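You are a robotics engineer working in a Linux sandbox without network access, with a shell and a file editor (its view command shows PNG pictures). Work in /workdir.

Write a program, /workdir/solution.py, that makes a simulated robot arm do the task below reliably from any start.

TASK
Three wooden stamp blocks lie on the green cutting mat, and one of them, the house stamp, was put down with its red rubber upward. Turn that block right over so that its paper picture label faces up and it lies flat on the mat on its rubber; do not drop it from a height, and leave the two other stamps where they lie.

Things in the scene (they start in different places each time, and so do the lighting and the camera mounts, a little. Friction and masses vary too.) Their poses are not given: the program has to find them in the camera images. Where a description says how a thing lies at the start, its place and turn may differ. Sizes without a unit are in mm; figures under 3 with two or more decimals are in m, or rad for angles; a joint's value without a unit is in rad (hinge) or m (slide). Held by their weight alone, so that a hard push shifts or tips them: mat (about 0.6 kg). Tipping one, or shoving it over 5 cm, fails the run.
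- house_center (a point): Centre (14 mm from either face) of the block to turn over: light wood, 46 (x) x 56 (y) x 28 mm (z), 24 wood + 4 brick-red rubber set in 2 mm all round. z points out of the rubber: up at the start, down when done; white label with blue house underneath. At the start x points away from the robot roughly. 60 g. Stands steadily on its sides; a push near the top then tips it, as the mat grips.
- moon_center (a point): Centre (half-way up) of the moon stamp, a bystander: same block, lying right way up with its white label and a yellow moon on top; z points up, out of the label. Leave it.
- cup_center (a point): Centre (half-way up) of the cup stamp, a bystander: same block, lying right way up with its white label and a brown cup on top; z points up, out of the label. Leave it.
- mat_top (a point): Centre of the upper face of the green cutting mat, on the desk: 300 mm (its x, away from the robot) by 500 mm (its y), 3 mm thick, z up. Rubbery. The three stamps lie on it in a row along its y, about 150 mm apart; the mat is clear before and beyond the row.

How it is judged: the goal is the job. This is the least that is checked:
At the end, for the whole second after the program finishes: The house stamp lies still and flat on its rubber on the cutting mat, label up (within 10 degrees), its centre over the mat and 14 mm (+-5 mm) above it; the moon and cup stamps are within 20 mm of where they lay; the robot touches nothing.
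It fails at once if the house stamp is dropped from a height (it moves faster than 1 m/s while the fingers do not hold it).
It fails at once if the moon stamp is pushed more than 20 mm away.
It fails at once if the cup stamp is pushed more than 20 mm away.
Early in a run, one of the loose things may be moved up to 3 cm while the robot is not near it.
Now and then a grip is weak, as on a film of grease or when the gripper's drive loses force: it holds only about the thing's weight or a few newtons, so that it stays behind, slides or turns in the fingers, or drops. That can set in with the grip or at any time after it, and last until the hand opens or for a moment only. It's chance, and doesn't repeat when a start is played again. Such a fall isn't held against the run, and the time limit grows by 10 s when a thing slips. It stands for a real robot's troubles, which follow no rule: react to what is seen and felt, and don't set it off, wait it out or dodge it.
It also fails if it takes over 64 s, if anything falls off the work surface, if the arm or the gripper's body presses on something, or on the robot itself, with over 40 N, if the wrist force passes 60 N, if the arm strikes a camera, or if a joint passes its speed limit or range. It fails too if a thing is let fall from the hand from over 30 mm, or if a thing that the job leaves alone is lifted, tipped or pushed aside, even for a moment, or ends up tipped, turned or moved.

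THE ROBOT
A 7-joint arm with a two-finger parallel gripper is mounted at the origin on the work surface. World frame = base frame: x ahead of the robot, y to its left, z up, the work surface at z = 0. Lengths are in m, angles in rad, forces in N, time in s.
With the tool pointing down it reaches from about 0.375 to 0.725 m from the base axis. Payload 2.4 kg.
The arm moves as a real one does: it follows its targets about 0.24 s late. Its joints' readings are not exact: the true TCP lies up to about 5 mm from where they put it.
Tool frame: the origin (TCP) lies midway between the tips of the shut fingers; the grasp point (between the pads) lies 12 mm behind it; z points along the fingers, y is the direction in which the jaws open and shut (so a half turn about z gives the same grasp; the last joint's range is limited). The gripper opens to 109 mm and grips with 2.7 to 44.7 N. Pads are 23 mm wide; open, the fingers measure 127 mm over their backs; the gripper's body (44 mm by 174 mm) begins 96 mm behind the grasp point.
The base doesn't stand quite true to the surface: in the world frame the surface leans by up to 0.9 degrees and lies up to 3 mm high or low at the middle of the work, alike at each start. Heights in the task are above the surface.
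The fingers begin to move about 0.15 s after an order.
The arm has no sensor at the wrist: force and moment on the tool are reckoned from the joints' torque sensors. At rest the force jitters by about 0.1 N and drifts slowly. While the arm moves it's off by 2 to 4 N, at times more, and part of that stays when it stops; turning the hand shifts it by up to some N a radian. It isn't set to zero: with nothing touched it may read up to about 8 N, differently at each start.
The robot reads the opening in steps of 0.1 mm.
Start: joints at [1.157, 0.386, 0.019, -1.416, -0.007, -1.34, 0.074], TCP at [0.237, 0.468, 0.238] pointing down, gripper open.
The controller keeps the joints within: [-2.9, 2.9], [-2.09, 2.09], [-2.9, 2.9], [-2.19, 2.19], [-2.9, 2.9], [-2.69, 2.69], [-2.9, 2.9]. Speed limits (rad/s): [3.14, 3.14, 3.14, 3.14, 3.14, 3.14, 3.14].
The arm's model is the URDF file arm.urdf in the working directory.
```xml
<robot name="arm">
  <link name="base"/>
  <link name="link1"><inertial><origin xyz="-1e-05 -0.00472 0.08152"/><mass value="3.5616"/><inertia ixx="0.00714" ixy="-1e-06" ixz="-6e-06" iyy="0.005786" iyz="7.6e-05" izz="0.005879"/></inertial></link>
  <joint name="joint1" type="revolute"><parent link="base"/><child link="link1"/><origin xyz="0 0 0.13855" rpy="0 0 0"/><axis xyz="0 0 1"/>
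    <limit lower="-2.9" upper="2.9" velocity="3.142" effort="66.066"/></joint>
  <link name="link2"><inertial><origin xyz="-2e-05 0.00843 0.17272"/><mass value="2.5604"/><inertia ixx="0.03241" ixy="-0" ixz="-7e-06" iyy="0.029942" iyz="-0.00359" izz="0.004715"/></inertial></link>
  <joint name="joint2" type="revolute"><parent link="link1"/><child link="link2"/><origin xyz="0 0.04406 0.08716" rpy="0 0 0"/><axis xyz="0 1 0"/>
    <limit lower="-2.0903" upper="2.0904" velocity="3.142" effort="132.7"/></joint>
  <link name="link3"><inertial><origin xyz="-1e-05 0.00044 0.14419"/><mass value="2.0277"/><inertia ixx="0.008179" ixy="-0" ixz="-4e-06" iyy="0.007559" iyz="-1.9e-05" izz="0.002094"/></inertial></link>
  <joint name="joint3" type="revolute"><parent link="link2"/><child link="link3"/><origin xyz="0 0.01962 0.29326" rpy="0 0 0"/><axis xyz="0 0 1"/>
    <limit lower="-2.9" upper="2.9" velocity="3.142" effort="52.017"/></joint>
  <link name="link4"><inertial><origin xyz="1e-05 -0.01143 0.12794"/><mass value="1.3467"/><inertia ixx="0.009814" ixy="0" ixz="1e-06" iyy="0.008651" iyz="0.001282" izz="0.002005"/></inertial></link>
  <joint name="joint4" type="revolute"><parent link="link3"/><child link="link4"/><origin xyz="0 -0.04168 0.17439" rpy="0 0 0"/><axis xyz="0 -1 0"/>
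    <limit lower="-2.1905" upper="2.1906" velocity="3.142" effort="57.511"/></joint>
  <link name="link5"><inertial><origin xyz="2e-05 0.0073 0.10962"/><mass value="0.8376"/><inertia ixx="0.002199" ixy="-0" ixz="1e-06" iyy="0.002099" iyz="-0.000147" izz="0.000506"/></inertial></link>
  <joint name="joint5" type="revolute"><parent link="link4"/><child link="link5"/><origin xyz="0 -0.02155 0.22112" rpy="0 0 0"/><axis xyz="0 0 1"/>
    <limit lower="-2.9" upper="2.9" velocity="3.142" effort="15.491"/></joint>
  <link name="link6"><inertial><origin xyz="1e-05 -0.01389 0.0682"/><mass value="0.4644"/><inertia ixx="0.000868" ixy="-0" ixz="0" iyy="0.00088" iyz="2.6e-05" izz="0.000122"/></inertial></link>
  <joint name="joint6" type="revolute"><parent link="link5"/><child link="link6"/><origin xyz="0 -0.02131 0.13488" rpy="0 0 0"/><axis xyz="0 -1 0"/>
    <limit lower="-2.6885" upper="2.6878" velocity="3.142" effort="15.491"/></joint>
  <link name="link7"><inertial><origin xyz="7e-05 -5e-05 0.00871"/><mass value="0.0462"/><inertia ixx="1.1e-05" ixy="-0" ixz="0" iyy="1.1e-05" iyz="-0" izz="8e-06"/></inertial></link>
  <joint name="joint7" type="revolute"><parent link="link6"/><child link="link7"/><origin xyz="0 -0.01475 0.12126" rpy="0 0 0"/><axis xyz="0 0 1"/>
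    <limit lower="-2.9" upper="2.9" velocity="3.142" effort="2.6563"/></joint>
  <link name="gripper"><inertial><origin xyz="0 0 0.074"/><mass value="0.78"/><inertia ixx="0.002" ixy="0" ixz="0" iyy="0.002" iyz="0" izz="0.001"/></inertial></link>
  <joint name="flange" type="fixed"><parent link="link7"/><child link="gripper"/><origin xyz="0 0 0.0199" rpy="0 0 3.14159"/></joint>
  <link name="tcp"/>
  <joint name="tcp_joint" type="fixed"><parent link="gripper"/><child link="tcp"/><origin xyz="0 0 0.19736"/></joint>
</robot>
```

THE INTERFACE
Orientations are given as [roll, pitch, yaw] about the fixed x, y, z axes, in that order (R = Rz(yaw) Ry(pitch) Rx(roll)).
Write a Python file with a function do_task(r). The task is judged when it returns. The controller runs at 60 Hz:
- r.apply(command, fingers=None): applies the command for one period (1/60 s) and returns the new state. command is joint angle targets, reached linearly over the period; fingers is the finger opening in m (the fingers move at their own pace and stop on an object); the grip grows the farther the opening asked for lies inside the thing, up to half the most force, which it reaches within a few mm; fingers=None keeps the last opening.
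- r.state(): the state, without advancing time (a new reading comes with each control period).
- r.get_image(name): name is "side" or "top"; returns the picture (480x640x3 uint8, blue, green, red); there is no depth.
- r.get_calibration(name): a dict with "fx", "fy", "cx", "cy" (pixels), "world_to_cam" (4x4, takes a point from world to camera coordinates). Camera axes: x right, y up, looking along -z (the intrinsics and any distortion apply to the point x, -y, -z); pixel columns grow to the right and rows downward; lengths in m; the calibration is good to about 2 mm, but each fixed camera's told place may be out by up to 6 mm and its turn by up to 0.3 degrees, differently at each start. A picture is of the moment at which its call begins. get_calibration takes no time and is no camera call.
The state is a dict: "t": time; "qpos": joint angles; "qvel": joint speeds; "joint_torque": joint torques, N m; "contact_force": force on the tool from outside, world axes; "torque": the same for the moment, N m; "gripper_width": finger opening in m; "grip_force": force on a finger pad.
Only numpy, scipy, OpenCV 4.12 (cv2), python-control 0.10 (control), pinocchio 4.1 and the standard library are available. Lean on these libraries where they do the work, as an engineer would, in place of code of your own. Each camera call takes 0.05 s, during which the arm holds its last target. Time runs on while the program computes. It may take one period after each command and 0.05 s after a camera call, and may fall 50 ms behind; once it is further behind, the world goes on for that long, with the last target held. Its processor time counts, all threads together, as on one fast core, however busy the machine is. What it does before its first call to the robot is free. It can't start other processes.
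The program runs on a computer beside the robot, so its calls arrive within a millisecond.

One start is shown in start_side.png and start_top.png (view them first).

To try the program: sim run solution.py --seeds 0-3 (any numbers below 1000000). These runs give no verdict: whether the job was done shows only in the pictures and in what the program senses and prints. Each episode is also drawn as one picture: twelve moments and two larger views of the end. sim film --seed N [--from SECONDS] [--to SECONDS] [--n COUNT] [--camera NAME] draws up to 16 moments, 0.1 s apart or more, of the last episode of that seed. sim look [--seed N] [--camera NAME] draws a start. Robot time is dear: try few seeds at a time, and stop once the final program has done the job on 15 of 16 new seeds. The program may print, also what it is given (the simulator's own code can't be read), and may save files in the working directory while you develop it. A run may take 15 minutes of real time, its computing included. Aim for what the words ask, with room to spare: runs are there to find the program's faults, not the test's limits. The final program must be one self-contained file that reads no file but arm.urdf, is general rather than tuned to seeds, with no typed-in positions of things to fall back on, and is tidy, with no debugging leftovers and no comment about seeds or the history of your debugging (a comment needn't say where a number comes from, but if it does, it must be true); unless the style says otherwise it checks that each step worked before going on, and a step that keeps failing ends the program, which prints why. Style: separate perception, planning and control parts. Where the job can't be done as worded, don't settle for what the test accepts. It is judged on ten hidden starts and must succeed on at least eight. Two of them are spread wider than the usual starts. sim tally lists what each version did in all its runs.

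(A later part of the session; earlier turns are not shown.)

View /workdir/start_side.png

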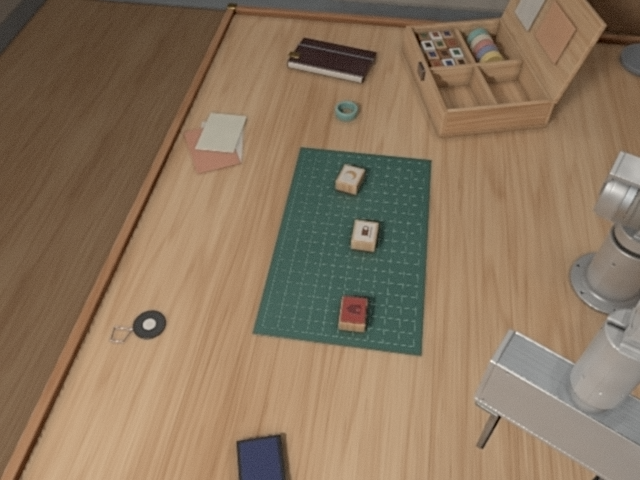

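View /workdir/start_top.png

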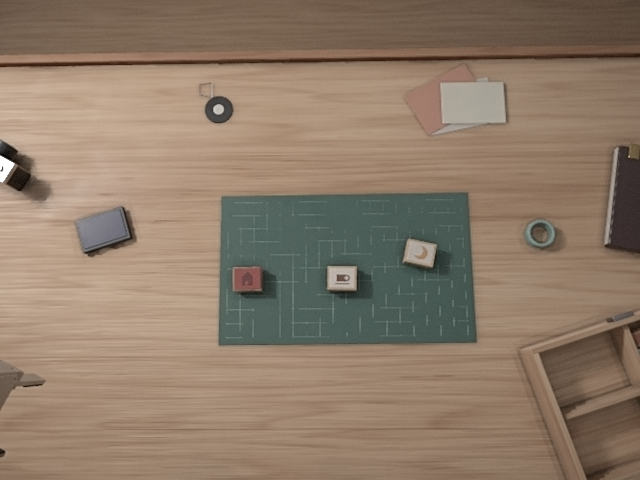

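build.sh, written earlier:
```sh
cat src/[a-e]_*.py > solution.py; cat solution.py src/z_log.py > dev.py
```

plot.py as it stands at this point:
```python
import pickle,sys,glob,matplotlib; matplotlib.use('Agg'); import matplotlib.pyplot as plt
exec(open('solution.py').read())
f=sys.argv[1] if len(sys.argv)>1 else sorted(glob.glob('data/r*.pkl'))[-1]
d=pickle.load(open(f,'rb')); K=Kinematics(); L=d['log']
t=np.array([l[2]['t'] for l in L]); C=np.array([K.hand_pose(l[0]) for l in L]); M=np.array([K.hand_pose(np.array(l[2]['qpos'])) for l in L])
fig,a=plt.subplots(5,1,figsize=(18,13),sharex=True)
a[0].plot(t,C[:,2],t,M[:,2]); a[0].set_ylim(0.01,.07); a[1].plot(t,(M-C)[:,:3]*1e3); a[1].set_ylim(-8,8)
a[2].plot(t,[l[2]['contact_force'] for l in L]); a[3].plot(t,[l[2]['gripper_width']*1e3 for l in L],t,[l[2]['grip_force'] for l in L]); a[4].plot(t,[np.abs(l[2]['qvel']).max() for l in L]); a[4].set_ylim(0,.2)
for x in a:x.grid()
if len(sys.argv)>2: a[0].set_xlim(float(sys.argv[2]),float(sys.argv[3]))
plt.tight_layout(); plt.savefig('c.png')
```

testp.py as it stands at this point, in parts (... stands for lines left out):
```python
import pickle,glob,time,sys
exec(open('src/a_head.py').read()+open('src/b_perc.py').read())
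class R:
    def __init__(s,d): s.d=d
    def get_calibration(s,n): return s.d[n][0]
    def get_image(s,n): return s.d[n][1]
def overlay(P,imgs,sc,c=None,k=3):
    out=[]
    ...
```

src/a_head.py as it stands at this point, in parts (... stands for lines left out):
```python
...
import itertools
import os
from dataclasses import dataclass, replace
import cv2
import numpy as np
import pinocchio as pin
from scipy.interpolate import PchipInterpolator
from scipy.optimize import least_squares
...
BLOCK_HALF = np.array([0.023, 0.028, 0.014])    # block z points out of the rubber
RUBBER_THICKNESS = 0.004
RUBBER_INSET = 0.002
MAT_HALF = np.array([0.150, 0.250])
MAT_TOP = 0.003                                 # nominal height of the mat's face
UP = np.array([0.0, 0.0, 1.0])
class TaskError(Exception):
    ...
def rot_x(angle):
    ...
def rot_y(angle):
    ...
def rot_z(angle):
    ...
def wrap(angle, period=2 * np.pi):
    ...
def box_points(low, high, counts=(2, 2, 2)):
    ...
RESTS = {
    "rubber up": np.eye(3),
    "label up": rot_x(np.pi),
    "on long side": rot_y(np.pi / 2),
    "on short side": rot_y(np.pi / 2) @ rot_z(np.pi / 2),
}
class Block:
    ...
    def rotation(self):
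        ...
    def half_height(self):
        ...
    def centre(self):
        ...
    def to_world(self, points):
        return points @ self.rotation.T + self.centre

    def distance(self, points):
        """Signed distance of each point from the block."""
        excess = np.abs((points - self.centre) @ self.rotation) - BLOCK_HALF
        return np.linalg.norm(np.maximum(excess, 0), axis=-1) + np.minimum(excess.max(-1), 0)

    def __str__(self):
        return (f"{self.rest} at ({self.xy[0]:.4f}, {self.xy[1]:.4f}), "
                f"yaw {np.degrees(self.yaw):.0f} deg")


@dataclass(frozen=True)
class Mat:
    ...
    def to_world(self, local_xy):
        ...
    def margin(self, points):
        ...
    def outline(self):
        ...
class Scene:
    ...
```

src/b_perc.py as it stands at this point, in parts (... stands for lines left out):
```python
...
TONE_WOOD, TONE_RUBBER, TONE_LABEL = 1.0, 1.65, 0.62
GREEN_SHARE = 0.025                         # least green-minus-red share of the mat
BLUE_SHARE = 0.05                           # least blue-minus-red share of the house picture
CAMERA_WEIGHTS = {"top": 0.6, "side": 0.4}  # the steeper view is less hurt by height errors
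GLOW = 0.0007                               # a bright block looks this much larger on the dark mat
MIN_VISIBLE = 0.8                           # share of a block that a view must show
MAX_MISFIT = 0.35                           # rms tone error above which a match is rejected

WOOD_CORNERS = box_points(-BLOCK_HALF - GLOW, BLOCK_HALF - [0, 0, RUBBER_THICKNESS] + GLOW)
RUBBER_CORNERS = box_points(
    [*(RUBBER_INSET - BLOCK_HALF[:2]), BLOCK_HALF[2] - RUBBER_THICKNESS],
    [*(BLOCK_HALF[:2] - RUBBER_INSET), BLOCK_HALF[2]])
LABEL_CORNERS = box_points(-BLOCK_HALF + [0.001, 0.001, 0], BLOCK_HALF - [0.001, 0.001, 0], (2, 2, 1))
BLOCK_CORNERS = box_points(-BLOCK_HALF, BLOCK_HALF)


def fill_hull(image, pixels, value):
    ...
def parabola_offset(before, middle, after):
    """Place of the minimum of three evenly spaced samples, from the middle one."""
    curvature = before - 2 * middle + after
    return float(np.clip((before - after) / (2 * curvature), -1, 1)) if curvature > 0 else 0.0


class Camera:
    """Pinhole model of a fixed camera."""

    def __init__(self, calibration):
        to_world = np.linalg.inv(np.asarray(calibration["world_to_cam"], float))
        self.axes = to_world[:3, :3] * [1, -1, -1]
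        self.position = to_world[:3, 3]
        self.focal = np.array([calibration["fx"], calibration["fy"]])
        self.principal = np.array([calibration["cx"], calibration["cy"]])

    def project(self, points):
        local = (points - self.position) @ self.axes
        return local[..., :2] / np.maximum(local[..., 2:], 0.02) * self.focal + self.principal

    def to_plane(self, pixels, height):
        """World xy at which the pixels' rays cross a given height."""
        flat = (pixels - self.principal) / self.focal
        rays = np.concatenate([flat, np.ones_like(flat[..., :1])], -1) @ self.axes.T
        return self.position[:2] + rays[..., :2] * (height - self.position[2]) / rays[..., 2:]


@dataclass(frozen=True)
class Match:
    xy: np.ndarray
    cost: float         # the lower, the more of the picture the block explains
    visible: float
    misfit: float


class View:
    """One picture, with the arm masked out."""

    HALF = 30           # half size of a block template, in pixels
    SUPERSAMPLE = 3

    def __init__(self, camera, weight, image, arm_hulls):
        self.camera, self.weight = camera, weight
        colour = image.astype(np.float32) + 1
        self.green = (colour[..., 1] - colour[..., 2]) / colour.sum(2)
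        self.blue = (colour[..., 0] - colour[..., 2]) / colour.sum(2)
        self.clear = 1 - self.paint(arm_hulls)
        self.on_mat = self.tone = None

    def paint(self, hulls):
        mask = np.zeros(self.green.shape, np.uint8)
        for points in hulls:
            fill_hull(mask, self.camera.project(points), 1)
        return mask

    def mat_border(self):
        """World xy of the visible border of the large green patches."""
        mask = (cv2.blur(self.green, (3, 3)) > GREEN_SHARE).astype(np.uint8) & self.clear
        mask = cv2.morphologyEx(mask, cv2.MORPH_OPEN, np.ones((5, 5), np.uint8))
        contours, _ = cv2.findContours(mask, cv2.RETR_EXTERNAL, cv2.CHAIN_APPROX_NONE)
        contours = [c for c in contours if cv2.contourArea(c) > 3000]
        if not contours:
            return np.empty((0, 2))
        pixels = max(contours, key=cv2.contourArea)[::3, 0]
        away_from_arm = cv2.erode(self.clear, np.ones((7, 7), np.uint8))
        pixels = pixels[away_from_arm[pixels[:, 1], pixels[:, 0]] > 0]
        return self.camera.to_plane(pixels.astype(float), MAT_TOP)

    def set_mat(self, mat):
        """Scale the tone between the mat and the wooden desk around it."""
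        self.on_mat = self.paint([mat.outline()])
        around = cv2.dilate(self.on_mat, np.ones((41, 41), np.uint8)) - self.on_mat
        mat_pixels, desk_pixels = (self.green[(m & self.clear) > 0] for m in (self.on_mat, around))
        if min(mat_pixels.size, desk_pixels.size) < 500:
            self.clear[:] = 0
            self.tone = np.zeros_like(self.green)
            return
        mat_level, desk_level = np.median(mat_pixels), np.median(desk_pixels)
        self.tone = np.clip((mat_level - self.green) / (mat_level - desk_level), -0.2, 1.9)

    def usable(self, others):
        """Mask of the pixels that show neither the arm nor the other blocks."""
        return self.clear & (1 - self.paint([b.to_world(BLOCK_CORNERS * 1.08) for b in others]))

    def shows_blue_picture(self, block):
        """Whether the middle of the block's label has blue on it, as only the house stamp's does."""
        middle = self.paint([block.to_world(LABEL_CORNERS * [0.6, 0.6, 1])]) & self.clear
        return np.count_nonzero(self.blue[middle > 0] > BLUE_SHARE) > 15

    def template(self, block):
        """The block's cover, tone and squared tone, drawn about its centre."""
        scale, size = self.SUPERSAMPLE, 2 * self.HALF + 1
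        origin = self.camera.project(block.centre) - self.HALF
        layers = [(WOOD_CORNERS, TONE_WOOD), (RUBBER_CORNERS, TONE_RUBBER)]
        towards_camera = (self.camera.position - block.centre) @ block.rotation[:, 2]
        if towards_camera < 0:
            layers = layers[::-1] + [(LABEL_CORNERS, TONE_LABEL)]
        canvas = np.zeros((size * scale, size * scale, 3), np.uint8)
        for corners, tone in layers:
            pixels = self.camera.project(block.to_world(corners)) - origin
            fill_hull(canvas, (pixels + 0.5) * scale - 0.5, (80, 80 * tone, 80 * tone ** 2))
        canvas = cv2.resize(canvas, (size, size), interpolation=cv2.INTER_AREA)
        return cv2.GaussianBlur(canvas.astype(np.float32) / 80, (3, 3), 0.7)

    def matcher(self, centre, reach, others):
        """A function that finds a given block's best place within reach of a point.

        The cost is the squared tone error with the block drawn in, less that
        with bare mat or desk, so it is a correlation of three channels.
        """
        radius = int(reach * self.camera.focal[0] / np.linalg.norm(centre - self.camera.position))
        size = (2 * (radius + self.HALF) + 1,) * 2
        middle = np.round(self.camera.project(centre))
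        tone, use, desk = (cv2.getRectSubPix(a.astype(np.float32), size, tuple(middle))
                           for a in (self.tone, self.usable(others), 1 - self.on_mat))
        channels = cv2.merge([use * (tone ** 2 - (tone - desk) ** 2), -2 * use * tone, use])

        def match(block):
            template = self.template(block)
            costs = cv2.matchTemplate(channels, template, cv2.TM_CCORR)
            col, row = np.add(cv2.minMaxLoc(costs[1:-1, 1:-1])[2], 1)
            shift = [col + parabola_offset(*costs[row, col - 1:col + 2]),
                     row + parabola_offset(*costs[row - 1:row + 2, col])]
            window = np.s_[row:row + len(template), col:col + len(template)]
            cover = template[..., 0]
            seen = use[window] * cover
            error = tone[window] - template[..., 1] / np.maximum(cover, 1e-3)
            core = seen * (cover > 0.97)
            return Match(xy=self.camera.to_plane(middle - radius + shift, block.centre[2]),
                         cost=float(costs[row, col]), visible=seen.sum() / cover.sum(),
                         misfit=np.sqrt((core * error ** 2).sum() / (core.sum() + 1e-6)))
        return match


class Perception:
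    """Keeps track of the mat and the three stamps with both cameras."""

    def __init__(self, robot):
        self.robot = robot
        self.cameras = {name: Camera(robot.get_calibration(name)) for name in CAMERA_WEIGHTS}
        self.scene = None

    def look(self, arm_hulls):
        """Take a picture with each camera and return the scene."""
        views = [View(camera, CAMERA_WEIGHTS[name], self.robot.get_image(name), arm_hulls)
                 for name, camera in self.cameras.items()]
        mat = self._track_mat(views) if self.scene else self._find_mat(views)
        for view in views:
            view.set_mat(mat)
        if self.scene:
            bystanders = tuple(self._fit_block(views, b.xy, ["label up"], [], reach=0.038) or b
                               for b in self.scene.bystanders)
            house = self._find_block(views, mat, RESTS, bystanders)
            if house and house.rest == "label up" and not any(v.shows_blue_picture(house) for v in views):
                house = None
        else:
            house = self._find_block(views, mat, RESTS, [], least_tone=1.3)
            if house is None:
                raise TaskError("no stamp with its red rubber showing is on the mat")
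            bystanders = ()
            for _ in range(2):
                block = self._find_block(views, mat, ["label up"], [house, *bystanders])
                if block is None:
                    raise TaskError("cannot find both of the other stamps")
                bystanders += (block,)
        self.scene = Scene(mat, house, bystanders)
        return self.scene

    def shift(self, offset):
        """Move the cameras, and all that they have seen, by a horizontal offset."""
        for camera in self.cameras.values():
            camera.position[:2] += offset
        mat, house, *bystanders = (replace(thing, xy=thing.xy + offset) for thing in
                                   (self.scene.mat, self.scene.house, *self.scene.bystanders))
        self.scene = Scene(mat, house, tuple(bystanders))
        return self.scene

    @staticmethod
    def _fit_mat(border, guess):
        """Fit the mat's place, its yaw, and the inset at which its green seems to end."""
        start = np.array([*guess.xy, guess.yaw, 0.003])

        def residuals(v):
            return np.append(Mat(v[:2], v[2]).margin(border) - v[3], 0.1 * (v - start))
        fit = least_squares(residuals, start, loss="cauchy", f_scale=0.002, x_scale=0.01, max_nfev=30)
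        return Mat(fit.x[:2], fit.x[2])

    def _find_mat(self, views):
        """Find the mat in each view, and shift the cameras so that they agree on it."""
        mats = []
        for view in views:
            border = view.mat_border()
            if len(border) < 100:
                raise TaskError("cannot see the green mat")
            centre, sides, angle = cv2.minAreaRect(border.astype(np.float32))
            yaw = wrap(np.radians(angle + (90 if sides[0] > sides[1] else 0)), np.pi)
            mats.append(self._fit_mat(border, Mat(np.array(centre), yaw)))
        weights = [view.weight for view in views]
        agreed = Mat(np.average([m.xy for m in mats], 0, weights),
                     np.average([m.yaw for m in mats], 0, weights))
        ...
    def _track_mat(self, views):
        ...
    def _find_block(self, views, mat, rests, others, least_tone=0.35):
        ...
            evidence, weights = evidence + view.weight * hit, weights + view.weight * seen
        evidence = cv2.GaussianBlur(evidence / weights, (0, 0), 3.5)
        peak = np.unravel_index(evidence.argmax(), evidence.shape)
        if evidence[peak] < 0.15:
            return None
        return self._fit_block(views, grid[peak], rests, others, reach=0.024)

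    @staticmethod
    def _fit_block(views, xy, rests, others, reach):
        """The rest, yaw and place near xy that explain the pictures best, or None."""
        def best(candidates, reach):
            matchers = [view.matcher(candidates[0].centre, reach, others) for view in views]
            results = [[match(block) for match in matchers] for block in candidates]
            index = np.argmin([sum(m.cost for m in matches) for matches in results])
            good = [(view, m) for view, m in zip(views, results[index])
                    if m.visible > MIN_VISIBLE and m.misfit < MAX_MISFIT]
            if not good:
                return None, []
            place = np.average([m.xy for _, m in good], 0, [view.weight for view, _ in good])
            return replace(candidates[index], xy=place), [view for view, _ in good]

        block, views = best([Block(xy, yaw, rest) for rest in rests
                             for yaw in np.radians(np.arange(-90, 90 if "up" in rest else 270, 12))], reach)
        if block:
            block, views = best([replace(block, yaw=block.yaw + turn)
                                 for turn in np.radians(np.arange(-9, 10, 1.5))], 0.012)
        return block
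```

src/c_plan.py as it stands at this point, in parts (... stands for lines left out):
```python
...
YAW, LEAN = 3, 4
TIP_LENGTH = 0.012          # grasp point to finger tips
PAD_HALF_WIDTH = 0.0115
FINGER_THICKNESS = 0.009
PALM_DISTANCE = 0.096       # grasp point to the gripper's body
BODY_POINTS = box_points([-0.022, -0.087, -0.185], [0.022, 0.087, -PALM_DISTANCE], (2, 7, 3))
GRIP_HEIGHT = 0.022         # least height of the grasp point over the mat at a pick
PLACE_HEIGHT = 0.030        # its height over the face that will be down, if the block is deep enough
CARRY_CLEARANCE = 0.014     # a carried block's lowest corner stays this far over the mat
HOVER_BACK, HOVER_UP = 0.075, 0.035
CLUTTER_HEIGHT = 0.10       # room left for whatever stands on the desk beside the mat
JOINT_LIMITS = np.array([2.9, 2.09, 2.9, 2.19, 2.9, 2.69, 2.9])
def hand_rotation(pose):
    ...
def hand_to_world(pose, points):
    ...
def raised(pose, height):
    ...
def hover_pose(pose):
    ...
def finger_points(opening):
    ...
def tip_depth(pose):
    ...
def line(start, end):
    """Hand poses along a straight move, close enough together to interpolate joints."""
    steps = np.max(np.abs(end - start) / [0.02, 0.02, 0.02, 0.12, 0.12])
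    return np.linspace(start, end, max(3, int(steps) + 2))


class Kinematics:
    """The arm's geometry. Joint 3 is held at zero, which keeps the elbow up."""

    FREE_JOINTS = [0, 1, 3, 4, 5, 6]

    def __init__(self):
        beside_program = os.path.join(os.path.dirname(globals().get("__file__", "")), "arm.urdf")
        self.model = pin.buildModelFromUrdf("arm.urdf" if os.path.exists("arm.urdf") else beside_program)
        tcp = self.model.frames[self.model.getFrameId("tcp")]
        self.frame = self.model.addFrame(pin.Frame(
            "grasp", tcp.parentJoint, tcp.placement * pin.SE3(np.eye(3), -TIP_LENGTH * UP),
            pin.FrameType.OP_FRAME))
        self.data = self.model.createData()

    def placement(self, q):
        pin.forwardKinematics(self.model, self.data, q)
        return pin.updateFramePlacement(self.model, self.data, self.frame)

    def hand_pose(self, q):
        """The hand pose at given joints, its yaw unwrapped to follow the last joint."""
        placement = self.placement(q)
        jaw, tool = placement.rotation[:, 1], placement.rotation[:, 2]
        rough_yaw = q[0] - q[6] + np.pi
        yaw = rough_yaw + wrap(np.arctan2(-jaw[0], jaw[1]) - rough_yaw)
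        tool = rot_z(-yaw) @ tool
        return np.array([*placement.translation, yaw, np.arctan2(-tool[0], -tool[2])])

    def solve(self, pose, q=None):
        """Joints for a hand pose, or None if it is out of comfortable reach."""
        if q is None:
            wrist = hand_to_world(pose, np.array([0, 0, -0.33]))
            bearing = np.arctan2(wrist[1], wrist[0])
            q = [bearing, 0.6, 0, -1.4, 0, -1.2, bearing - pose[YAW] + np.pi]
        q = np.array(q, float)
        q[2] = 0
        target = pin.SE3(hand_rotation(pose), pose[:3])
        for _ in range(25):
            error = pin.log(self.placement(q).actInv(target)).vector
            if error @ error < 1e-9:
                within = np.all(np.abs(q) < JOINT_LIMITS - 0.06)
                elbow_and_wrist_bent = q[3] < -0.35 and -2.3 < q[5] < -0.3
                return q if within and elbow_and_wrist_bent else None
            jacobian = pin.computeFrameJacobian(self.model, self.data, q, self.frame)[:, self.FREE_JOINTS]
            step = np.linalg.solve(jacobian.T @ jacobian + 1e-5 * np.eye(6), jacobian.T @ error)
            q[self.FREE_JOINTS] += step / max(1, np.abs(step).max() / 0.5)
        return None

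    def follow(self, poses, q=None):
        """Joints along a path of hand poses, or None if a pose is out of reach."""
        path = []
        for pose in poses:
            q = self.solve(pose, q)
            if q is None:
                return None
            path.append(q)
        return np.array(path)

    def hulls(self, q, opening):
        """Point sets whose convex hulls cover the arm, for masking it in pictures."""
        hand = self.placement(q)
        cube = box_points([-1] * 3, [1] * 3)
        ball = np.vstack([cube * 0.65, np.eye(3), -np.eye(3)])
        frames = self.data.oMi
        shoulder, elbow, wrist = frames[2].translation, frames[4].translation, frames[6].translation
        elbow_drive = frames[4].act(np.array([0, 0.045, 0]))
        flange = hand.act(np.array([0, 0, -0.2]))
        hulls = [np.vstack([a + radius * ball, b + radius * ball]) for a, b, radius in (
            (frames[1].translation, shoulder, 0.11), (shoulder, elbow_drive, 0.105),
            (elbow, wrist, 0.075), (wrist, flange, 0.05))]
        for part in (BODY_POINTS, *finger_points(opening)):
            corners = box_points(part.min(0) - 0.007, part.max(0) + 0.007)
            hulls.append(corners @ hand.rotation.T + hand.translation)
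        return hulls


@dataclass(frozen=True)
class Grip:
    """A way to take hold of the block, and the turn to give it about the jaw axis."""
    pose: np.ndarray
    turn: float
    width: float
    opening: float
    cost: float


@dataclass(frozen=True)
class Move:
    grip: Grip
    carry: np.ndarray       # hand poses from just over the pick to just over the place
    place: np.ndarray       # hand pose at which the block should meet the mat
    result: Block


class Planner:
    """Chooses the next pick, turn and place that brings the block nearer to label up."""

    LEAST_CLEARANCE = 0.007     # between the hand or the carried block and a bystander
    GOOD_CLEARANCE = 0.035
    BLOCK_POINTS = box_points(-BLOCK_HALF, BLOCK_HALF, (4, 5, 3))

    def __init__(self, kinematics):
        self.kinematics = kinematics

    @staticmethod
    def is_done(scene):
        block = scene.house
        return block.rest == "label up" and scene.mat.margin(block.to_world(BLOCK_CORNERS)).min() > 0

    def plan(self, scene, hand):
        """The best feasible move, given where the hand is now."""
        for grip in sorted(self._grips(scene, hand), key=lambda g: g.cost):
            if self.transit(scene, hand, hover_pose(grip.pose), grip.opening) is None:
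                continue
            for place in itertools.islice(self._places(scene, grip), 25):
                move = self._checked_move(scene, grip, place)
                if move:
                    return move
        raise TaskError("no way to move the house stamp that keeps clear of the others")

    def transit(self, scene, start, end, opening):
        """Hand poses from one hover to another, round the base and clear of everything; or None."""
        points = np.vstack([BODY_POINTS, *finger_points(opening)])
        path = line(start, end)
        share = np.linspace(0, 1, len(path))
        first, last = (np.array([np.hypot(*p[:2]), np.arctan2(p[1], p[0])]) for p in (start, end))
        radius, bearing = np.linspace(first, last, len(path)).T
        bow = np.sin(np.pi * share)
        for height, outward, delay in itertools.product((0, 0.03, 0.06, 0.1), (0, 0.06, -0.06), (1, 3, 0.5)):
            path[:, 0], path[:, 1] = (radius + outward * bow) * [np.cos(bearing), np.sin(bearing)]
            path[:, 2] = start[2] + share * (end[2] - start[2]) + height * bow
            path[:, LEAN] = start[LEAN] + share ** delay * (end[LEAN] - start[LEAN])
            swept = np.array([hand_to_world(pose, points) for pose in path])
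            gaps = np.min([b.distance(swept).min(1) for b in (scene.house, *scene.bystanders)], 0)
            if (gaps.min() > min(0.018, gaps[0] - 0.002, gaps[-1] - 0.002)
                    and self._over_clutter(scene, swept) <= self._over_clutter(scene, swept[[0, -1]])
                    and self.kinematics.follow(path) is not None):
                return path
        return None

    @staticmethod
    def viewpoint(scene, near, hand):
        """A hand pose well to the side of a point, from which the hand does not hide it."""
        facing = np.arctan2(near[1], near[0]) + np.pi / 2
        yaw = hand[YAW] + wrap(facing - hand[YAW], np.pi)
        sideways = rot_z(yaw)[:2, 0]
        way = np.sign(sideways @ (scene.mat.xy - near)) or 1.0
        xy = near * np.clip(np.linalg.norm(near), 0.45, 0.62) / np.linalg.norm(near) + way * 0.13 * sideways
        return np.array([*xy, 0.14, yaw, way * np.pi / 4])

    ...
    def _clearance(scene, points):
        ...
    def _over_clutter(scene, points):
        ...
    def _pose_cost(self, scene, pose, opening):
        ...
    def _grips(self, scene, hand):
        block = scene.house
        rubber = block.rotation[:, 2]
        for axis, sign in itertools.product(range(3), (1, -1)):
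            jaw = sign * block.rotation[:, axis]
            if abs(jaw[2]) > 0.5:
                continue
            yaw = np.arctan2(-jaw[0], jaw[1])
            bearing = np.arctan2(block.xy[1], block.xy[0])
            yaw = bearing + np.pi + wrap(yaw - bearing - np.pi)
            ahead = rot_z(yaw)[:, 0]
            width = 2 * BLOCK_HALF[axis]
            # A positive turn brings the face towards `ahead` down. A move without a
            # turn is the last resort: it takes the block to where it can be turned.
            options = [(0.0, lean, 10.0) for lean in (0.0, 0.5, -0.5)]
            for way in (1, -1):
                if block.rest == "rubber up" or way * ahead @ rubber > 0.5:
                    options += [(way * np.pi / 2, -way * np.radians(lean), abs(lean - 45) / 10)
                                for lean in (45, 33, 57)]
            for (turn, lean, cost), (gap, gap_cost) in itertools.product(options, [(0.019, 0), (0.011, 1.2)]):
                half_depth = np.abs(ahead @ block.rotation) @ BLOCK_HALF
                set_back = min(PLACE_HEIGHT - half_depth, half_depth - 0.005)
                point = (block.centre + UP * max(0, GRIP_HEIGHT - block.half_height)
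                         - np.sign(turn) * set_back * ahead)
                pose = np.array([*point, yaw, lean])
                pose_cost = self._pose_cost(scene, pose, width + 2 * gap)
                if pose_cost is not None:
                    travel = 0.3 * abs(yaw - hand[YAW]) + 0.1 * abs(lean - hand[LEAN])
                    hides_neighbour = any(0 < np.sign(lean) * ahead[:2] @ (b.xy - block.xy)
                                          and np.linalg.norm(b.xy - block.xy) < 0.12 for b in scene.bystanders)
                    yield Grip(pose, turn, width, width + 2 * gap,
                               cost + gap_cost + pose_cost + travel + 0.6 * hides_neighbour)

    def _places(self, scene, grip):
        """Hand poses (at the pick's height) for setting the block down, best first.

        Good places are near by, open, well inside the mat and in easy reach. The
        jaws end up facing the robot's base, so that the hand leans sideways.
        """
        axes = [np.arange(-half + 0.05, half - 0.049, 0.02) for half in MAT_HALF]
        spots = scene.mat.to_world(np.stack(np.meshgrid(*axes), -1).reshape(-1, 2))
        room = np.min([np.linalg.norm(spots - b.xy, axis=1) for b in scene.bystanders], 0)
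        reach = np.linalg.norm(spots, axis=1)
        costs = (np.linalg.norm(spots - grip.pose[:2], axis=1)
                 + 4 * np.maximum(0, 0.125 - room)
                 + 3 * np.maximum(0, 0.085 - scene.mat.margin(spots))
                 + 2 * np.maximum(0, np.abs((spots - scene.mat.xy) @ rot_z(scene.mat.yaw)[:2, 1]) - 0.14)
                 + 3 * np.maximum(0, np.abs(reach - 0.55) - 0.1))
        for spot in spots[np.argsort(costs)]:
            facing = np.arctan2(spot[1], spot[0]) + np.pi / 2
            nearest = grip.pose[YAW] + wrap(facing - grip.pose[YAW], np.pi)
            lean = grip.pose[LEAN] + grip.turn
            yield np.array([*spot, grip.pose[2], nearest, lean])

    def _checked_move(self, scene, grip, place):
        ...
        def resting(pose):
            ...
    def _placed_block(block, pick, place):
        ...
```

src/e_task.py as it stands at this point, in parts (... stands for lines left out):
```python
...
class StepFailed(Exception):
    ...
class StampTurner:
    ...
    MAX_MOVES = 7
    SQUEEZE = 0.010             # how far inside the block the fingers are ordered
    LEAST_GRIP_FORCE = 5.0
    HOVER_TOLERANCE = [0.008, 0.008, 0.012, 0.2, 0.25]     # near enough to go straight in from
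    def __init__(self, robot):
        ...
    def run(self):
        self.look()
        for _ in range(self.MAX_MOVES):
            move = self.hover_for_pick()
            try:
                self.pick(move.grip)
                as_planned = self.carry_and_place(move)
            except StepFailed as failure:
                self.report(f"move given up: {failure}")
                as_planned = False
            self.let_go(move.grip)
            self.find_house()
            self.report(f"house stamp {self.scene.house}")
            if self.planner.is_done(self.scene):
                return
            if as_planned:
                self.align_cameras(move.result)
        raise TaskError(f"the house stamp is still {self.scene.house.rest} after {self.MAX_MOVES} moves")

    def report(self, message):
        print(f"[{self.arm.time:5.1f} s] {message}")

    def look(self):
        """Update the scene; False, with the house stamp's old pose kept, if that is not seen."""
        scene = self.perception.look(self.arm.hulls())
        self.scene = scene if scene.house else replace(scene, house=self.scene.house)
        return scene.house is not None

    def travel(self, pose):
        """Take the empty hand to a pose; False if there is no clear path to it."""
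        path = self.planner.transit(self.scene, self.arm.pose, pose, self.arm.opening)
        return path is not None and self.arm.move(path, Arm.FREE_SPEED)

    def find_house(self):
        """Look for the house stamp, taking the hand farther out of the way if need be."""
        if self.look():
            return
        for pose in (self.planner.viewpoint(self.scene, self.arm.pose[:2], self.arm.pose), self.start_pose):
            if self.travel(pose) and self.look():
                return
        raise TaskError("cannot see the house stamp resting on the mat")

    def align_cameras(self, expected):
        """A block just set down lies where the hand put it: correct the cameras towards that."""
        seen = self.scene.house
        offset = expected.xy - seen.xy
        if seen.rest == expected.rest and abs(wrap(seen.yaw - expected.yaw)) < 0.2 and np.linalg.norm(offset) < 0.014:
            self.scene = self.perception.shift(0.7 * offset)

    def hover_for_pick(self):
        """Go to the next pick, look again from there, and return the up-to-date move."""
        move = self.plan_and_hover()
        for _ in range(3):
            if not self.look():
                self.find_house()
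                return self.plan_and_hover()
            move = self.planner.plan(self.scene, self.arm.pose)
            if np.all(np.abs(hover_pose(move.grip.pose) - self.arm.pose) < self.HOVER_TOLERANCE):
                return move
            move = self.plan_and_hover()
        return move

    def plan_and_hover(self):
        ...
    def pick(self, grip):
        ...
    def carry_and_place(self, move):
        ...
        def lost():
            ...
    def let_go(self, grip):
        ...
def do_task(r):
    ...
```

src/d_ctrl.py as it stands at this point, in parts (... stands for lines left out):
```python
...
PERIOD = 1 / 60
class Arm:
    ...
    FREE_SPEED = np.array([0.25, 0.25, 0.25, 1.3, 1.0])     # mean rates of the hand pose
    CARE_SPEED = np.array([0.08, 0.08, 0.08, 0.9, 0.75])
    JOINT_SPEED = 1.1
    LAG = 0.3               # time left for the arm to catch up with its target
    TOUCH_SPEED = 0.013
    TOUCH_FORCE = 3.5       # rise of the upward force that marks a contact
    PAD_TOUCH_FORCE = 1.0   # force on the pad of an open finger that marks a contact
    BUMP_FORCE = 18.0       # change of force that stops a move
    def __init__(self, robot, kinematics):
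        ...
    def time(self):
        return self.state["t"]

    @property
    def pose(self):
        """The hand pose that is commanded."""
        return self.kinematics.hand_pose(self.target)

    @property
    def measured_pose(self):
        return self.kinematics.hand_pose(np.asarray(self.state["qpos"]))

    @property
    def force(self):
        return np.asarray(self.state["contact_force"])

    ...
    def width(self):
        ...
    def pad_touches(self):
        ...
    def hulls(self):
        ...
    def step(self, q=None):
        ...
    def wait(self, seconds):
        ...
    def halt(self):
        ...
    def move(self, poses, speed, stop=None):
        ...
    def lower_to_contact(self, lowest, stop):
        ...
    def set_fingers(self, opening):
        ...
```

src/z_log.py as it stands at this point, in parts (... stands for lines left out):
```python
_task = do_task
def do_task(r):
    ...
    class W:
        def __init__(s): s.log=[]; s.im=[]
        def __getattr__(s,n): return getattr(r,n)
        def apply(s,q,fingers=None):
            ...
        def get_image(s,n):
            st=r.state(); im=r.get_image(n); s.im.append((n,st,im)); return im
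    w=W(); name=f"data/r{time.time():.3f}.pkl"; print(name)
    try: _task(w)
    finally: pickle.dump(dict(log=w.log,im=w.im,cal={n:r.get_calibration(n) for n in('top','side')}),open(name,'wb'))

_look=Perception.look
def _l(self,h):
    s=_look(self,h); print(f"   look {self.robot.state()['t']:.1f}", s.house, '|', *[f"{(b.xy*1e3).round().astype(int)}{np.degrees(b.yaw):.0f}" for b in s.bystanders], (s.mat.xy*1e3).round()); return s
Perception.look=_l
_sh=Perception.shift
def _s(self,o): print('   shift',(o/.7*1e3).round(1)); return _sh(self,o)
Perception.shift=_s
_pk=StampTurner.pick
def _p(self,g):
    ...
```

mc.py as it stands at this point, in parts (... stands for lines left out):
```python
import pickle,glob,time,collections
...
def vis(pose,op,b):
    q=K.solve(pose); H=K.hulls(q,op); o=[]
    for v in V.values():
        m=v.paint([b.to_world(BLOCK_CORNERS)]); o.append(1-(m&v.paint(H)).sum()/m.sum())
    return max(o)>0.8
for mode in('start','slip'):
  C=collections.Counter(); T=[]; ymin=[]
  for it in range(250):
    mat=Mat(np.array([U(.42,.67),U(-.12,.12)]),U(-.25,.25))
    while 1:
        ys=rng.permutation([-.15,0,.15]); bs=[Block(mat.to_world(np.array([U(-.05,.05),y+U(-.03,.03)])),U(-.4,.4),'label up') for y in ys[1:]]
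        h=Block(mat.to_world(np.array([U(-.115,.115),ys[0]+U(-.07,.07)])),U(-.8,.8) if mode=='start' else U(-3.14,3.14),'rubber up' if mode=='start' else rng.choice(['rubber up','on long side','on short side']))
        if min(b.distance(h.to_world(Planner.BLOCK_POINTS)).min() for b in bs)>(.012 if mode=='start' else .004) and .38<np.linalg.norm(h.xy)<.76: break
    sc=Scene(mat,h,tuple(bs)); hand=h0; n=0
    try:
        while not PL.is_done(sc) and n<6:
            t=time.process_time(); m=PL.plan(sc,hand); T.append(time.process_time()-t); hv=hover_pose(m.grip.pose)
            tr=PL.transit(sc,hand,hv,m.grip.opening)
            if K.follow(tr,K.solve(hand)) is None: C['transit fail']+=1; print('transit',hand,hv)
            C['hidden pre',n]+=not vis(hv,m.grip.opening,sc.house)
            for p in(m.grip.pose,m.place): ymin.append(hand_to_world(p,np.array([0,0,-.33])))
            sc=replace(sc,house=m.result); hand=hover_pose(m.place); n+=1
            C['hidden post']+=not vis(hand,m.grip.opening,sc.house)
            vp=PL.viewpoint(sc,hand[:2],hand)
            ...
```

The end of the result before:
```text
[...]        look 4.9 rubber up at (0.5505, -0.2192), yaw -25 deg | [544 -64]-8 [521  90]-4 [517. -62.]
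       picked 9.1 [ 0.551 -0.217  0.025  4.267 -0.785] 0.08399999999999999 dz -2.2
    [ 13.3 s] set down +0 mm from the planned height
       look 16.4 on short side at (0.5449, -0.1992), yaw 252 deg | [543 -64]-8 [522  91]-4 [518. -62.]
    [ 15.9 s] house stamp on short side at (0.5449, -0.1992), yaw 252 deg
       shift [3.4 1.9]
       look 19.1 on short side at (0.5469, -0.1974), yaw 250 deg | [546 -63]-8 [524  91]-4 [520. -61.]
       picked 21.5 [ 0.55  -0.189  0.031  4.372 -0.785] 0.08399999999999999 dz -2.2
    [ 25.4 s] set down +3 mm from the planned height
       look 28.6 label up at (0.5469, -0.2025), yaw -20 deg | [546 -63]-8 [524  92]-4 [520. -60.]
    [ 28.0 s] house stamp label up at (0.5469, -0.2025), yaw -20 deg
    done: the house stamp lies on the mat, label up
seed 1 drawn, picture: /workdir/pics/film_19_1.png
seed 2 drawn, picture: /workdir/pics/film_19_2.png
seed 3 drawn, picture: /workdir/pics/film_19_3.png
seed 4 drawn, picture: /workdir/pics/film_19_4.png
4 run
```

```bash
cd /workdir; cat > face.py <<'E'
import pickle,glob,sys
exec(open('solution.py').read())
K=Kinematics(); tiles=[]
for f in sorted(glob.glob('data/r*.pkl'))[int(sys.argv[1]) if len(sys.argv)>1 else 1:]:
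    d=pickle.load(open(f,'rb'))
    class R:
        i=0
        def get_calibration(s,n): return d['cal'][n]
        def get_image(s,n): s.i+=1; assert d['im'][s.i-1][0]==n; return d['im'][s.i-1][2]
    r=R(); P=Perception(r); print(f)
    for i in range(0,len(d['im']),2):
        st=d['im'][i][1]; H=K.hulls(np.array(st['qpos']),st['gripper_width']); sc=P.look(H); b=sc.house
        if b is None: print('  none'); continue
        if b.rest=='rubber up': continue
        o=[]
        for j,(n,c) in enumerate(P.cameras.items()):
            v=View(c,1,d['im'][i+j][2],H); v.set_mat(sc.mat); m=v.matcher(b.centre,.012,sc.bystanders); a=m(b); z=m(replace(b,yaw=b.yaw+np.pi))
            if a.visible<.8: continue
            o.append(f'{n} cost {a.cost:.0f} flip {z.cost-a.cost:+.1f} mis {a.misfit:.2f}')
            if b.rest=='label up':
                mid=v.paint([b.to_world(LABEL_CORNERS*[.6,.6,1])]); o.append(f'blue {(v.blue[mid>0]>.05).sum()}')
            elif n=='top':
                p=tuple(c.project(b.centre)); T=v.template(b)[...,1]
                cm=lambda x:cv2.applyColorMap(np.clip(x*130,0,255).astype('uint8'),cv2.COLORMAP_JET)
                tiles.append(cv2.resize(np.vstack([cv2.getRectSubPix(d['im'][i+j][2],(41,41),p),cm(cv2.getRectSubPix(v.tone.astype('float32'),(41,41),p)),cm(T[10:-10,10:-10])]),None,fx=4,fy=4,interpolation=0))
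        print(f"  {st['t']:.1f}",b,*o)
tiles=tiles[:24]; 
while len(tiles)%12: tiles.append(tiles[0]*0)
cv2.imwrite('c.png',np.vstack([np.hstack(tiles[i:i+12]) for i in range(0,len(tiles),12)]))
E
python3 face.py
```

View /workdir/c.png

```text
data/r1799224075.690.pkl
  15.3 on short side at (0.6045, 0.0683), yaw -84 deg top cost -446 flip +8.2 mis 0.13 side cost -522 flip +423.8 mis 0.12
  18.0 on short side at (0.6047, 0.0688), yaw 96 deg top cost -404 flip -1.4 mis 0.17
  20.6 on short side at (0.6046, 0.0683), yaw -84 deg top cost -447 flip +8.3 mis 0.13 side cost -523 flip +423.0 mis 0.12
  23.2 on short side at (0.6049, 0.0697), yaw -84 deg top cost -407 flip +2.0 mis 0.14
  32.7 label up at (0.6028, 0.0863), yaw 8 deg top cost -294 flip +0.0 mis 0.11 blue 73 side cost -503 flip +0.0 mis 0.10 blue 70
data/r1799224075.691.pkl
  15.5 on short side at (0.6506, 0.0412), yaw 93 deg top cost -347 flip +23.0 mis 0.12
  18.1 on short side at (0.6503, 0.0408), yaw 93 deg top cost -354 flip +30.4 mis 0.13 side cost -1561 flip +500.7 mis 0.18
  27.8 label up at (0.6429, 0.0284), yaw 2 deg top cost -287 flip +0.0 mis 0.11 blue 69
data/r1799224075.703.pkl
  15.9 on short side at (0.5449, -0.1992), yaw 252 deg top cost -426 flip +61.3 mis 0.11 side cost -359 flip +385.4 mis 0.12
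  18.6 on short side at (0.5446, -0.1987), yaw 250 deg top cost -378 flip +61.0 mis 0.10
  28.0 label up at (0.5446, -0.2038), yaw -20 deg top cost -301 flip +0.0 mis 0.11 blue 71 side cost -339 flip +0.0 mis 0.10 blue 29
data/r1799224075.739.pkl
  15.2 on short side at (0.6321, -0.0881), yaw 262 deg top cost -417 flip +36.5 mis 0.11 side cost -401 flip +373.2 mis 0.13
  17.9 on short side at (0.6326, -0.0875), yaw -96 deg top cost -389 flip +39.5 mis 0.12
  27.3 label up at (0.6329, -0.0948), yaw -8 deg top cost -300 flip +0.0 mis 0.11 blue 61 side cost -391 flip +0.0 mis 0.10 blue 42
```

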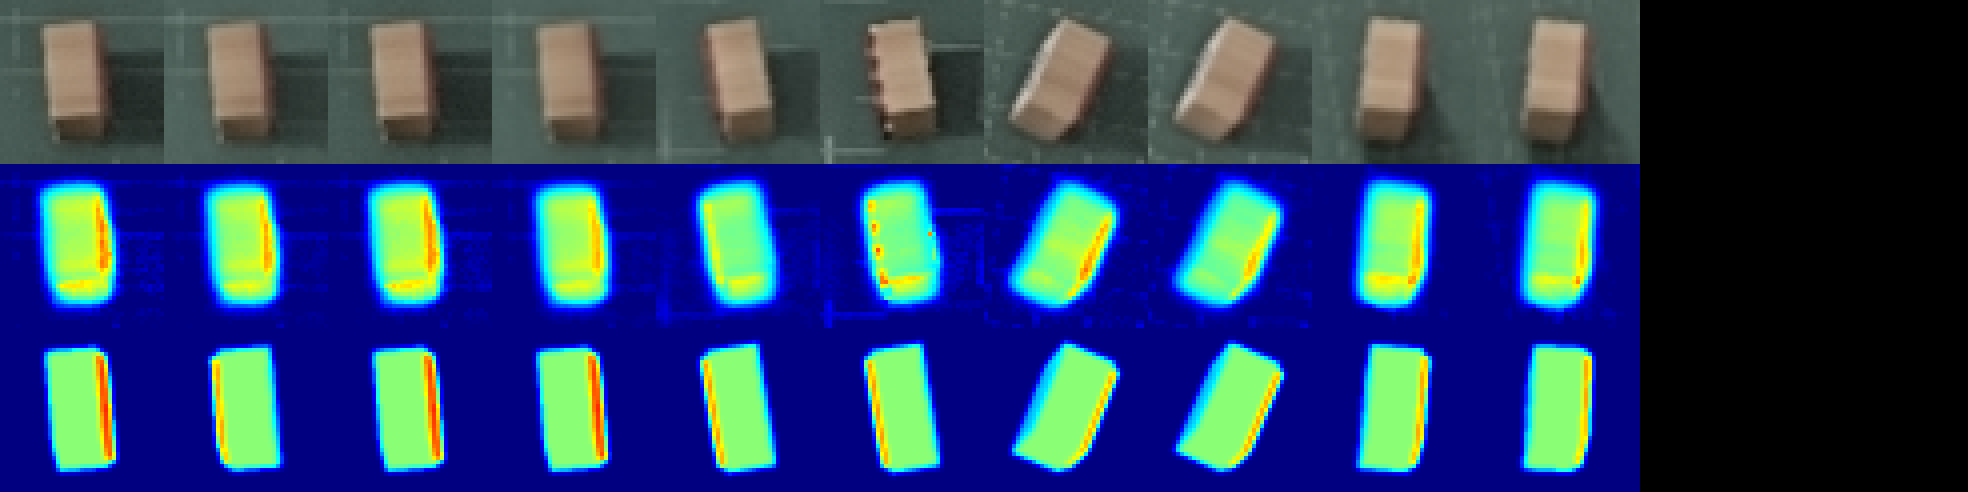

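```bash
cd /workdir; python3 - <<'E'
s=open('src/a_head.py').read()
s=s.replace('''    rest: str

''','''    rest: str
    sure: bool = True   # False if it stands on a side and may face the opposite way

''',1).replace('''f"{self.rest} at ({self.xy[0]:.4f}, {self.xy[1]:.4f}), "
                f"yaw {np.degrees(self.yaw):.0f} deg")''','''f"{self.rest} at ({self.xy[0]:.3f}, {self.xy[1]:.3f}), "
                f"yaw {np.degrees(wrap(self.yaw)):.0f} deg")''')
s=s.replace('''    def __str__''','''    def has_outline_of(self, other):
        """Whether the two rest alike and in about the same place, apart from a half turn."""
        return (self.rest == other.rest and abs(wrap(self.yaw - other.yaw, np.pi)) < 0.25
                and np.linalg.norm(self.xy - other.xy) < 0.014)

    def __str__''')
open('src/a_head.py','w').write(s)

s=open('src/b_perc.py').read()
s=s.replace('''
WOOD_CORNERS =''','''FACING_MARGIN = 40.0                        # lead in match cost that settles which way the rubber faces

WOOD_CORNERS =''',1)
s=s.replace('''    def look(self, arm_hulls):
        """Take a picture with each camera and return the scene."""''','''    def look(self, arm_hulls, expected=None):
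        """Take a picture with each camera and return the scene.

        `expected` is how the house stamp is believed to lie, if that is known.
        """''')
s=s.replace('''                house = None
''','''                house = None
            if house and not house.rest.endswith("up"):
                house = self._settle_facing(views, house, bystanders, expected)
''')
s=s.replace('''    @staticmethod
    def _fit_block''','''    @staticmethod
    def _settle_facing(views, block, others, expected):
        """Seen edge-on, the rubber is a thin line: check the lead over the opposite facing."""
        opposite = replace(block, yaw=block.yaw + np.pi)
        lead = 0.0
        for view in views:
            match = view.matcher(block.centre, 0.012, others)
            found = match(block)
            if found.visible > MIN_VISIBLE:
                lead += match(opposite).cost - found.cost
        if lead > FACING_MARGIN:
            return block
        if expected and expected.sure and block.has_outline_of(expected):
            return block if np.cos(block.yaw - expected.yaw) > 0 else opposite
        return replace(block, sure=False)

    @staticmethod
    def _fit_block''')
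open('src/b_perc.py','w').write(s)

s=open('src/c_plan.py').read()
s=s.replace('''    def viewpoint(scene, near, hand):
        """A hand pose well to the side of a point, from which the hand does not hide it."""
        facing''','''    def viewpoint(hand, camera):
        """A pose that takes the hand well aside from where it is, away from a camera."""
        near = hand[:2]
        facing''').replace("way = np.sign(sideways @ (scene.mat.xy - near)) or 1.0","way = 1 if sideways @ (near - camera[:2]) > 0 else -1")
s=s.replace('''    def viewpoint(hand, camera):
        """A pose that takes the hand well aside from where it is, away from a camera."""
        near = hand[:2]
''','''    def viewpoint(near, hand, camera):
        """A pose with the hand well aside from a point, on the side away from a camera."""
''')
s=s.replace('''    turn: float
    width''','''    turn: float
    across_faces: bool      # the jaws close on the label and the rubber
    width''').replace("yield Grip(pose, turn, width,","yield Grip(pose, turn, axis == 2, width,")
s=s.replace('''            facing = np.arctan2(spot[1], spot[0]) + np.pi / 2
            nearest = grip.pose[YAW] + wrap(facing - grip.pose[YAW], np.pi)
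            lean = grip.pose[LEAN] + grip.turn
            yield np.array([*spot, grip.pose[2], nearest, lean])
''','''            bearing = np.arctan2(spot[1], spot[0])
            if grip.across_faces:
                yaw = bearing + np.pi
            else:
                yaw = grip.pose[YAW] + wrap(bearing + np.pi / 2 - grip.pose[YAW], np.pi)
            yield np.array([*spot, grip.pose[2], yaw, grip.pose[LEAN] + grip.turn])
''').replace('''The
        jaws end up facing the robot's base, so that the hand leans sideways.''','''The
        block's turning axis ends up pointing at the robot's base, because the hand
        can lean sideways much farther than it can lean inward or outward.''')
s=s.replace("options = [(0.0, lean, 10.0) for","options = [(0.0, lean, 10.0 + (axis == 2)) for")
open('src/c_plan.py','w').write(s)

s=open('src/e_task.py').read()
s=s.replace('''            self.find_house()
            self.report''','''            self.find_house(move.place[:2], move.result if as_planned else None)
            self.report''')
old=s[s.index("    def look(self)"):s.index("    def travel")]
s=s.replace(old,'''    def look(self, expected=None):
        """Update the scene; False, with the house stamp's old pose kept, if that is not seen."""
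        scene = self.perception.look(self.arm.hulls(), expected)
        self.scene = scene if scene.house else replace(scene, house=self.scene.house)
        return scene.house is not None

''')
old=s[s.index("    def find_house"):s.index("    def hover_for_pick")]
s=s.replace(old,'''    def find_house(self, expected):
        """Look for the house stamp, taking the hand farther out of the way if need be.

        Returns whether the hand could stay where it was.
        """
        seen = self.look(expected)
        if seen and self.scene.house.sure:
            return True
        aside = self.planner.viewpoint(self.scene.house.xy if seen else self.arm.pose[:2], self.arm.pose,
                                       self.perception.cameras["side"].position)
        for pose in (aside, self.start_pose):
            if self.travel(pose) and self.look(expected):
                self.scene = replace(self.scene, house=replace(self.scene.house, sure=True))
                return False
        raise TaskError("cannot see the house stamp resting on the mat")

    def align_cameras(self, expected):
        """A block just set down lies where the hand put it: correct the cameras towards that."""
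        if self.scene.house.has_outline_of(expected):
            self.scene = self.perception.shift(0.7 * (expected.xy - self.scene.house.xy))

''')
s=s.replace("self.find_house(move.place[:2], ","self.find_house(")
s=s.replace('''            if not self.look():
                self.find_house()
''','''            if not self.find_house(self.scene.house):
''')
s=s.replace("{self.arm.time:5.1f}","{self.arm.time:4.1f}")
open('src/e_task.py','w').write(s)
s=open('src/d_ctrl.py').read()
s=s.replace('return self.state["t"]','return self.robot.state()["t"]')
old=s[s.index("    @property\n    def measured_pose"):s.index("    @property\n    def force")]
s=s.replace(old,'')
open('src/d_ctrl.py','w').write(s)
s=open('src/z_log.py').read().replace("def _l(self,h):\n    s=_look(self,h);","def _l(self,h,e=None):\n    s=_look(self,h,e);").replace("s.house, '|'","s.house, s.house and s.house.sure, '|'")
open('src/z_log.py','w').write(s)
s=open('mc.py').read().replace("PL.viewpoint(sc,hand[:2],hand)","PL.viewpoint(sc.house.xy,hand,cams['side'].position)")
open('mc.py','w').write(s)
E
cat > src/y_inject.py <<'E'

_cp=StampTurner.carry_and_place
_n=[0]
def _c(self,move):
    rng=np.random.default_rng(int(abs(self.scene.mat.xy[0])*1e6)%1000+_n[0]); _n[0]+=1
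    arm=self.arm
    if _n[0]==1: self._which=rng.integers(1,3)
    if _n[0]!=self._which: return _cp(self,move)
    t0=arm.time+rng.uniform(0.3,1.9); w=arm.width; st=arm.step; print('   INJECT at',round(t0,1))
    def step(q=None):
        o=arm.opening
        if t0<arm.state['t']<t0+0.3: arm.opening=w+0.0015
        st(q); arm.opening=o
    arm.step=step
    try: return _cp(self,move)
    finally: del arm.step
StampTurner.carry_and_place=_c
E
echo 'cat dev.py src/y_inject.py > inj.py' >> build.sh; sh build.sh; python3 mc.py | grep -v '^ '; sim run inj.py --seeds 5-8
```

```text
start {('hidden pre', 0): 0, 'hidden post': 0, 'hidden vp': 0, ('hidden pre', 1): 0, ('moves', 2): 250} [0.025 0.043 0.095] 
slip {('hidden pre', 0): 17, 'hidden post': 0, 'hidden vp': 0, ('hidden pre', 1): 0, ('moves', 2): 139, ('moves', 1): 111} [0.021 0.04  0.046] 
[ 0.325 -0.366] [(0.06, np.float64(0.024)), (0.07, np.float64(0.011)), (0.08, np.float64(0.002)), (0.09, np.float64(0.015)), (0.1, np.float64(0.028))] [ 0.078 -0.449] [(0.2, array([ 0.001, -0.568])), (0.25, array([ 0.032, -0.478])), (0.3, array([ 0.063, -0.387]))]
seed 5: ran (39.08 s, 3.06 s of it while the program computed)
  peaks (forces smoothed over 0.04 s; joint_speed as a share of its limit): {'wrist_N': 7.33, 'joint_speed': 0.64}
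  printed:
    data/r1799224207.073.pkl
       look 0.6 rubber up at (0.554, -0.009), yaw -9 deg True | [ 590 -238]-10 [635  67]8 [637. -88.]
       look 4.5 rubber up at (0.554, -0.009), yaw -9 deg True | [ 590 -238]-10 [635  67]8 [637. -88.]
       picked 8.5 [ 0.554 -0.011  0.025  4.555  0.785] 0.08399999999999999 dz -0.5
       INJECT at 9.6
    [10.2 s] move given up: the block slipped out of the fingers
       look 12.9 rubber up at (0.557, -0.041), yaw -7 deg True | [ 590 -238]-10 [634  66]8 [637. -88.]
    [12.9 s] house stamp rubber up at (0.557, -0.041), yaw -7 deg
       look 14.6 rubber up at (0.557, -0.037), yaw -6 deg True | [ 590 -238]-10 [634  66]8 [637. -88.]
       picked 18.7 [ 0.558 -0.035  0.025  4.608 -0.785] 0.08399999999999999 dz -1.4
    [22.8 s] set down +0 mm from the planned height
       look 26.0 on short side at (0.579, -0.041), yaw -93 deg True | [ 591 -238]-10 [635  67]8 [637. -89.]
    [26.0 s] house stamp on short side at (0.579, -0.041), yaw -93 deg
       shift [0.1 4. ]
       look 28.6 on short side at (0.580, -0.037), yaw -92 deg True | [ 590 -235]-10 [635  70]8 [637. -85.]
       picked 30.9 [ 0.58  -0.028  0.031  4.686 -0.785] 0.08399999999999999 dz -1.4
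    [34.6 s] set down +7 mm from the planned height
       look 37.7 label up at (0.579, -0.042), yaw -6 deg True | [ 591 -235]-10 [635  70]8 [637. -86.]
    [37.7 s] house stamp label up at (0.579, -0.042), yaw -6 deg
    done: the house stamp lies on the mat, label up
seed 6: ran (26.74 s, 2.34 s of it while the program computed)
  peaks (forces smoothed over 0.04 s; joint_speed as a share of its limit): {'wrist_N': 14.25, 'joint_speed': 0.58}
  printed:
    data/r1799224206.844.pkl
       look 0.6 rubber up at (0.548, 0.046), yaw 21 deg True | [ 481 -174]8 [410 133]9 [449. -25.]
       look 4.0 rubber up at (0.548, 0.047), yaw 21 deg True | [ 481 -174]8 [410 134]10 [449. -24.]
       picked 8.0 [ 0.548  0.049  0.025  5.079 -0.785] 0.08399999999999999 dz -1.0
    [12.3 s] set down +1 mm from the planned height
       look 15.4 on short side at (0.512, 0.058), yaw -86 deg True | [ 481 -174]8 [410 133]9 [449. -25.]
    [15.4 s] house stamp on short side at (0.512, 0.058), yaw -86 deg
       shift [-1.6  3.8]
       look 18.2 on short side at (0.511, 0.061), yaw -87 deg True | [ 480 -172]8 [409 136]9 [449. -22.]
       picked 20.5 [ 0.51   0.07   0.031  4.765 -0.785] 0.08399999999999999 dz -1.0
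       INJECT at 22.1
    [22.6 s] move given up: the block slipped out of the fingers
       look 25.4 label up at (0.505, 0.045), yaw 2 deg True | [ 480 -172]8 [409 136]9 [448. -23.]
    [25.4 s] house stamp label up at (0.505, 0.045), yaw 2 deg
    done: the house stamp lies on the mat, label up
seed 7: ran (38.01 s, 3.08 s of it while the program computed)
  peaks (forces smoothed over 0.04 s; joint_speed as a share of its limit): {'wrist_N': 6.0, 'joint_speed': 0.52}
  printed:
    data/r1799224207.068.pkl
       look 0.6 rubber up at (0.621, 0.184), yaw 20 deg True | [565  31]-9 [ 517 -110]-2 [545.  33.]
       look 3.8 rubber up at (0.621, 0.186), yaw 20 deg True | [564  31]-9 [ 517 -110]-2 [545.  34.]
       picked 7.8 [ 0.62   0.187  0.025  5.053 -0.785] 0.08399999999999999 dz -1.3
       INJECT at 8.5
    [ 9.0 s] move given up: the block slipped out of the fingers
       look 11.8 rubber up at (0.622, 0.188), yaw 22 deg True | [565  31]-10 [ 518 -109]-2 [545.  33.]
    [11.8 s] house stamp rubber up at (0.622, 0.188), yaw 22 deg
       look 13.2 rubber up at (0.622, 0.189), yaw 22 deg True | [564  31]-9 [ 517 -110]-2 [545.  34.]
       picked 17.2 [ 0.621  0.19   0.025  5.105 -0.785] 0.08399999999999999 dz -1.4
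    [21.5 s] set down -0 mm from the planned height
       look 24.6 on short side at (0.613, 0.174), yaw -75 deg True | [564  29]-9 [ 517 -111]-2 [545.  33.]
    [24.6 s] house stamp on short side at (0.613, 0.174), yaw -75 deg
       shift [-3.1  4.2]
       look 27.2 on short side at (0.612, 0.178), yaw -74 deg True | [562  34]-9 [ 515 -107]-2 [543.  37.]
       picked 29.6 [ 0.61   0.187  0.031  5.    -0.785] 0.08399999999999999 dz -1.4
    [33.6 s] set down +3 mm from the planned height
       look 36.7 label up at (0.611, 0.173), yaw 15 deg True | [562  32]-9 [ 515 -108]-2 [543.  36.]
    [36.7 s] house stamp label up at (0.611, 0.173), yaw 15 deg
    done: the house stamp lies on the mat, label up
seed 8: ran (28.59 s, 2.17 s of it while the program computed)
  peaks (forces smoothed over 0.04 s; joint_speed as a share of its limit): {'wrist_N': 14.52, 'joint_speed': 0.58}
  printed:
    data/r1799224207.063.pkl
       look 0.6 rubber up at (0.626, 0.071), yaw 25 deg True | [ 586 -129]0 [515 165]-3 [552.  23.]
       look 4.1 rubber up at (0.626, 0.072), yaw 25 deg True | [ 586 -129]0 [515 165]-3 [551.  23.]
       picked 8.2 [ 0.625  0.074  0.025  5.157 -0.785] 0.08399999999999999 dz -1.9
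    [13.0 s] set down -6 mm from the planned height
       look 16.1 on short side at (0.609, 0.063), yaw -87 deg True | [ 586 -129]0 [515 165]-3 [552.  23.]
    [16.1 s] house stamp on short side at (0.609, 0.063), yaw -87 deg
       shift [-0.8 11.8]
       look 18.7 on short side at (0.608, 0.073), yaw -87 deg True | [ 586 -120]0 [514 174]-3 [551.  31.]
       picked 21.0 [ 0.608  0.082  0.031  4.765 -0.785] 0.08399999999999999 dz -1.9
       INJECT at 22.3
    [24.2 s] set down +17 mm from the planned height
       look 27.3 label up at (0.609, 0.051), yaw 7 deg True | [ 586 -120]0 [514 173]-3 [551.  31.]
    [27.3 s] house stamp label up at (0.609, 0.051), yaw 7 deg
    done: the house stamp lies on the mat, label up
seed 5 drawn, picture: /workdir/pics/film_23_5.png
seed 6 drawn, picture: /workdir/pics/film_23_6.png
seed 7 drawn, picture: /workdir/pics/film_23_7.png
seed 8 drawn, picture: /workdir/pics/film_23_8.png
4 run
```

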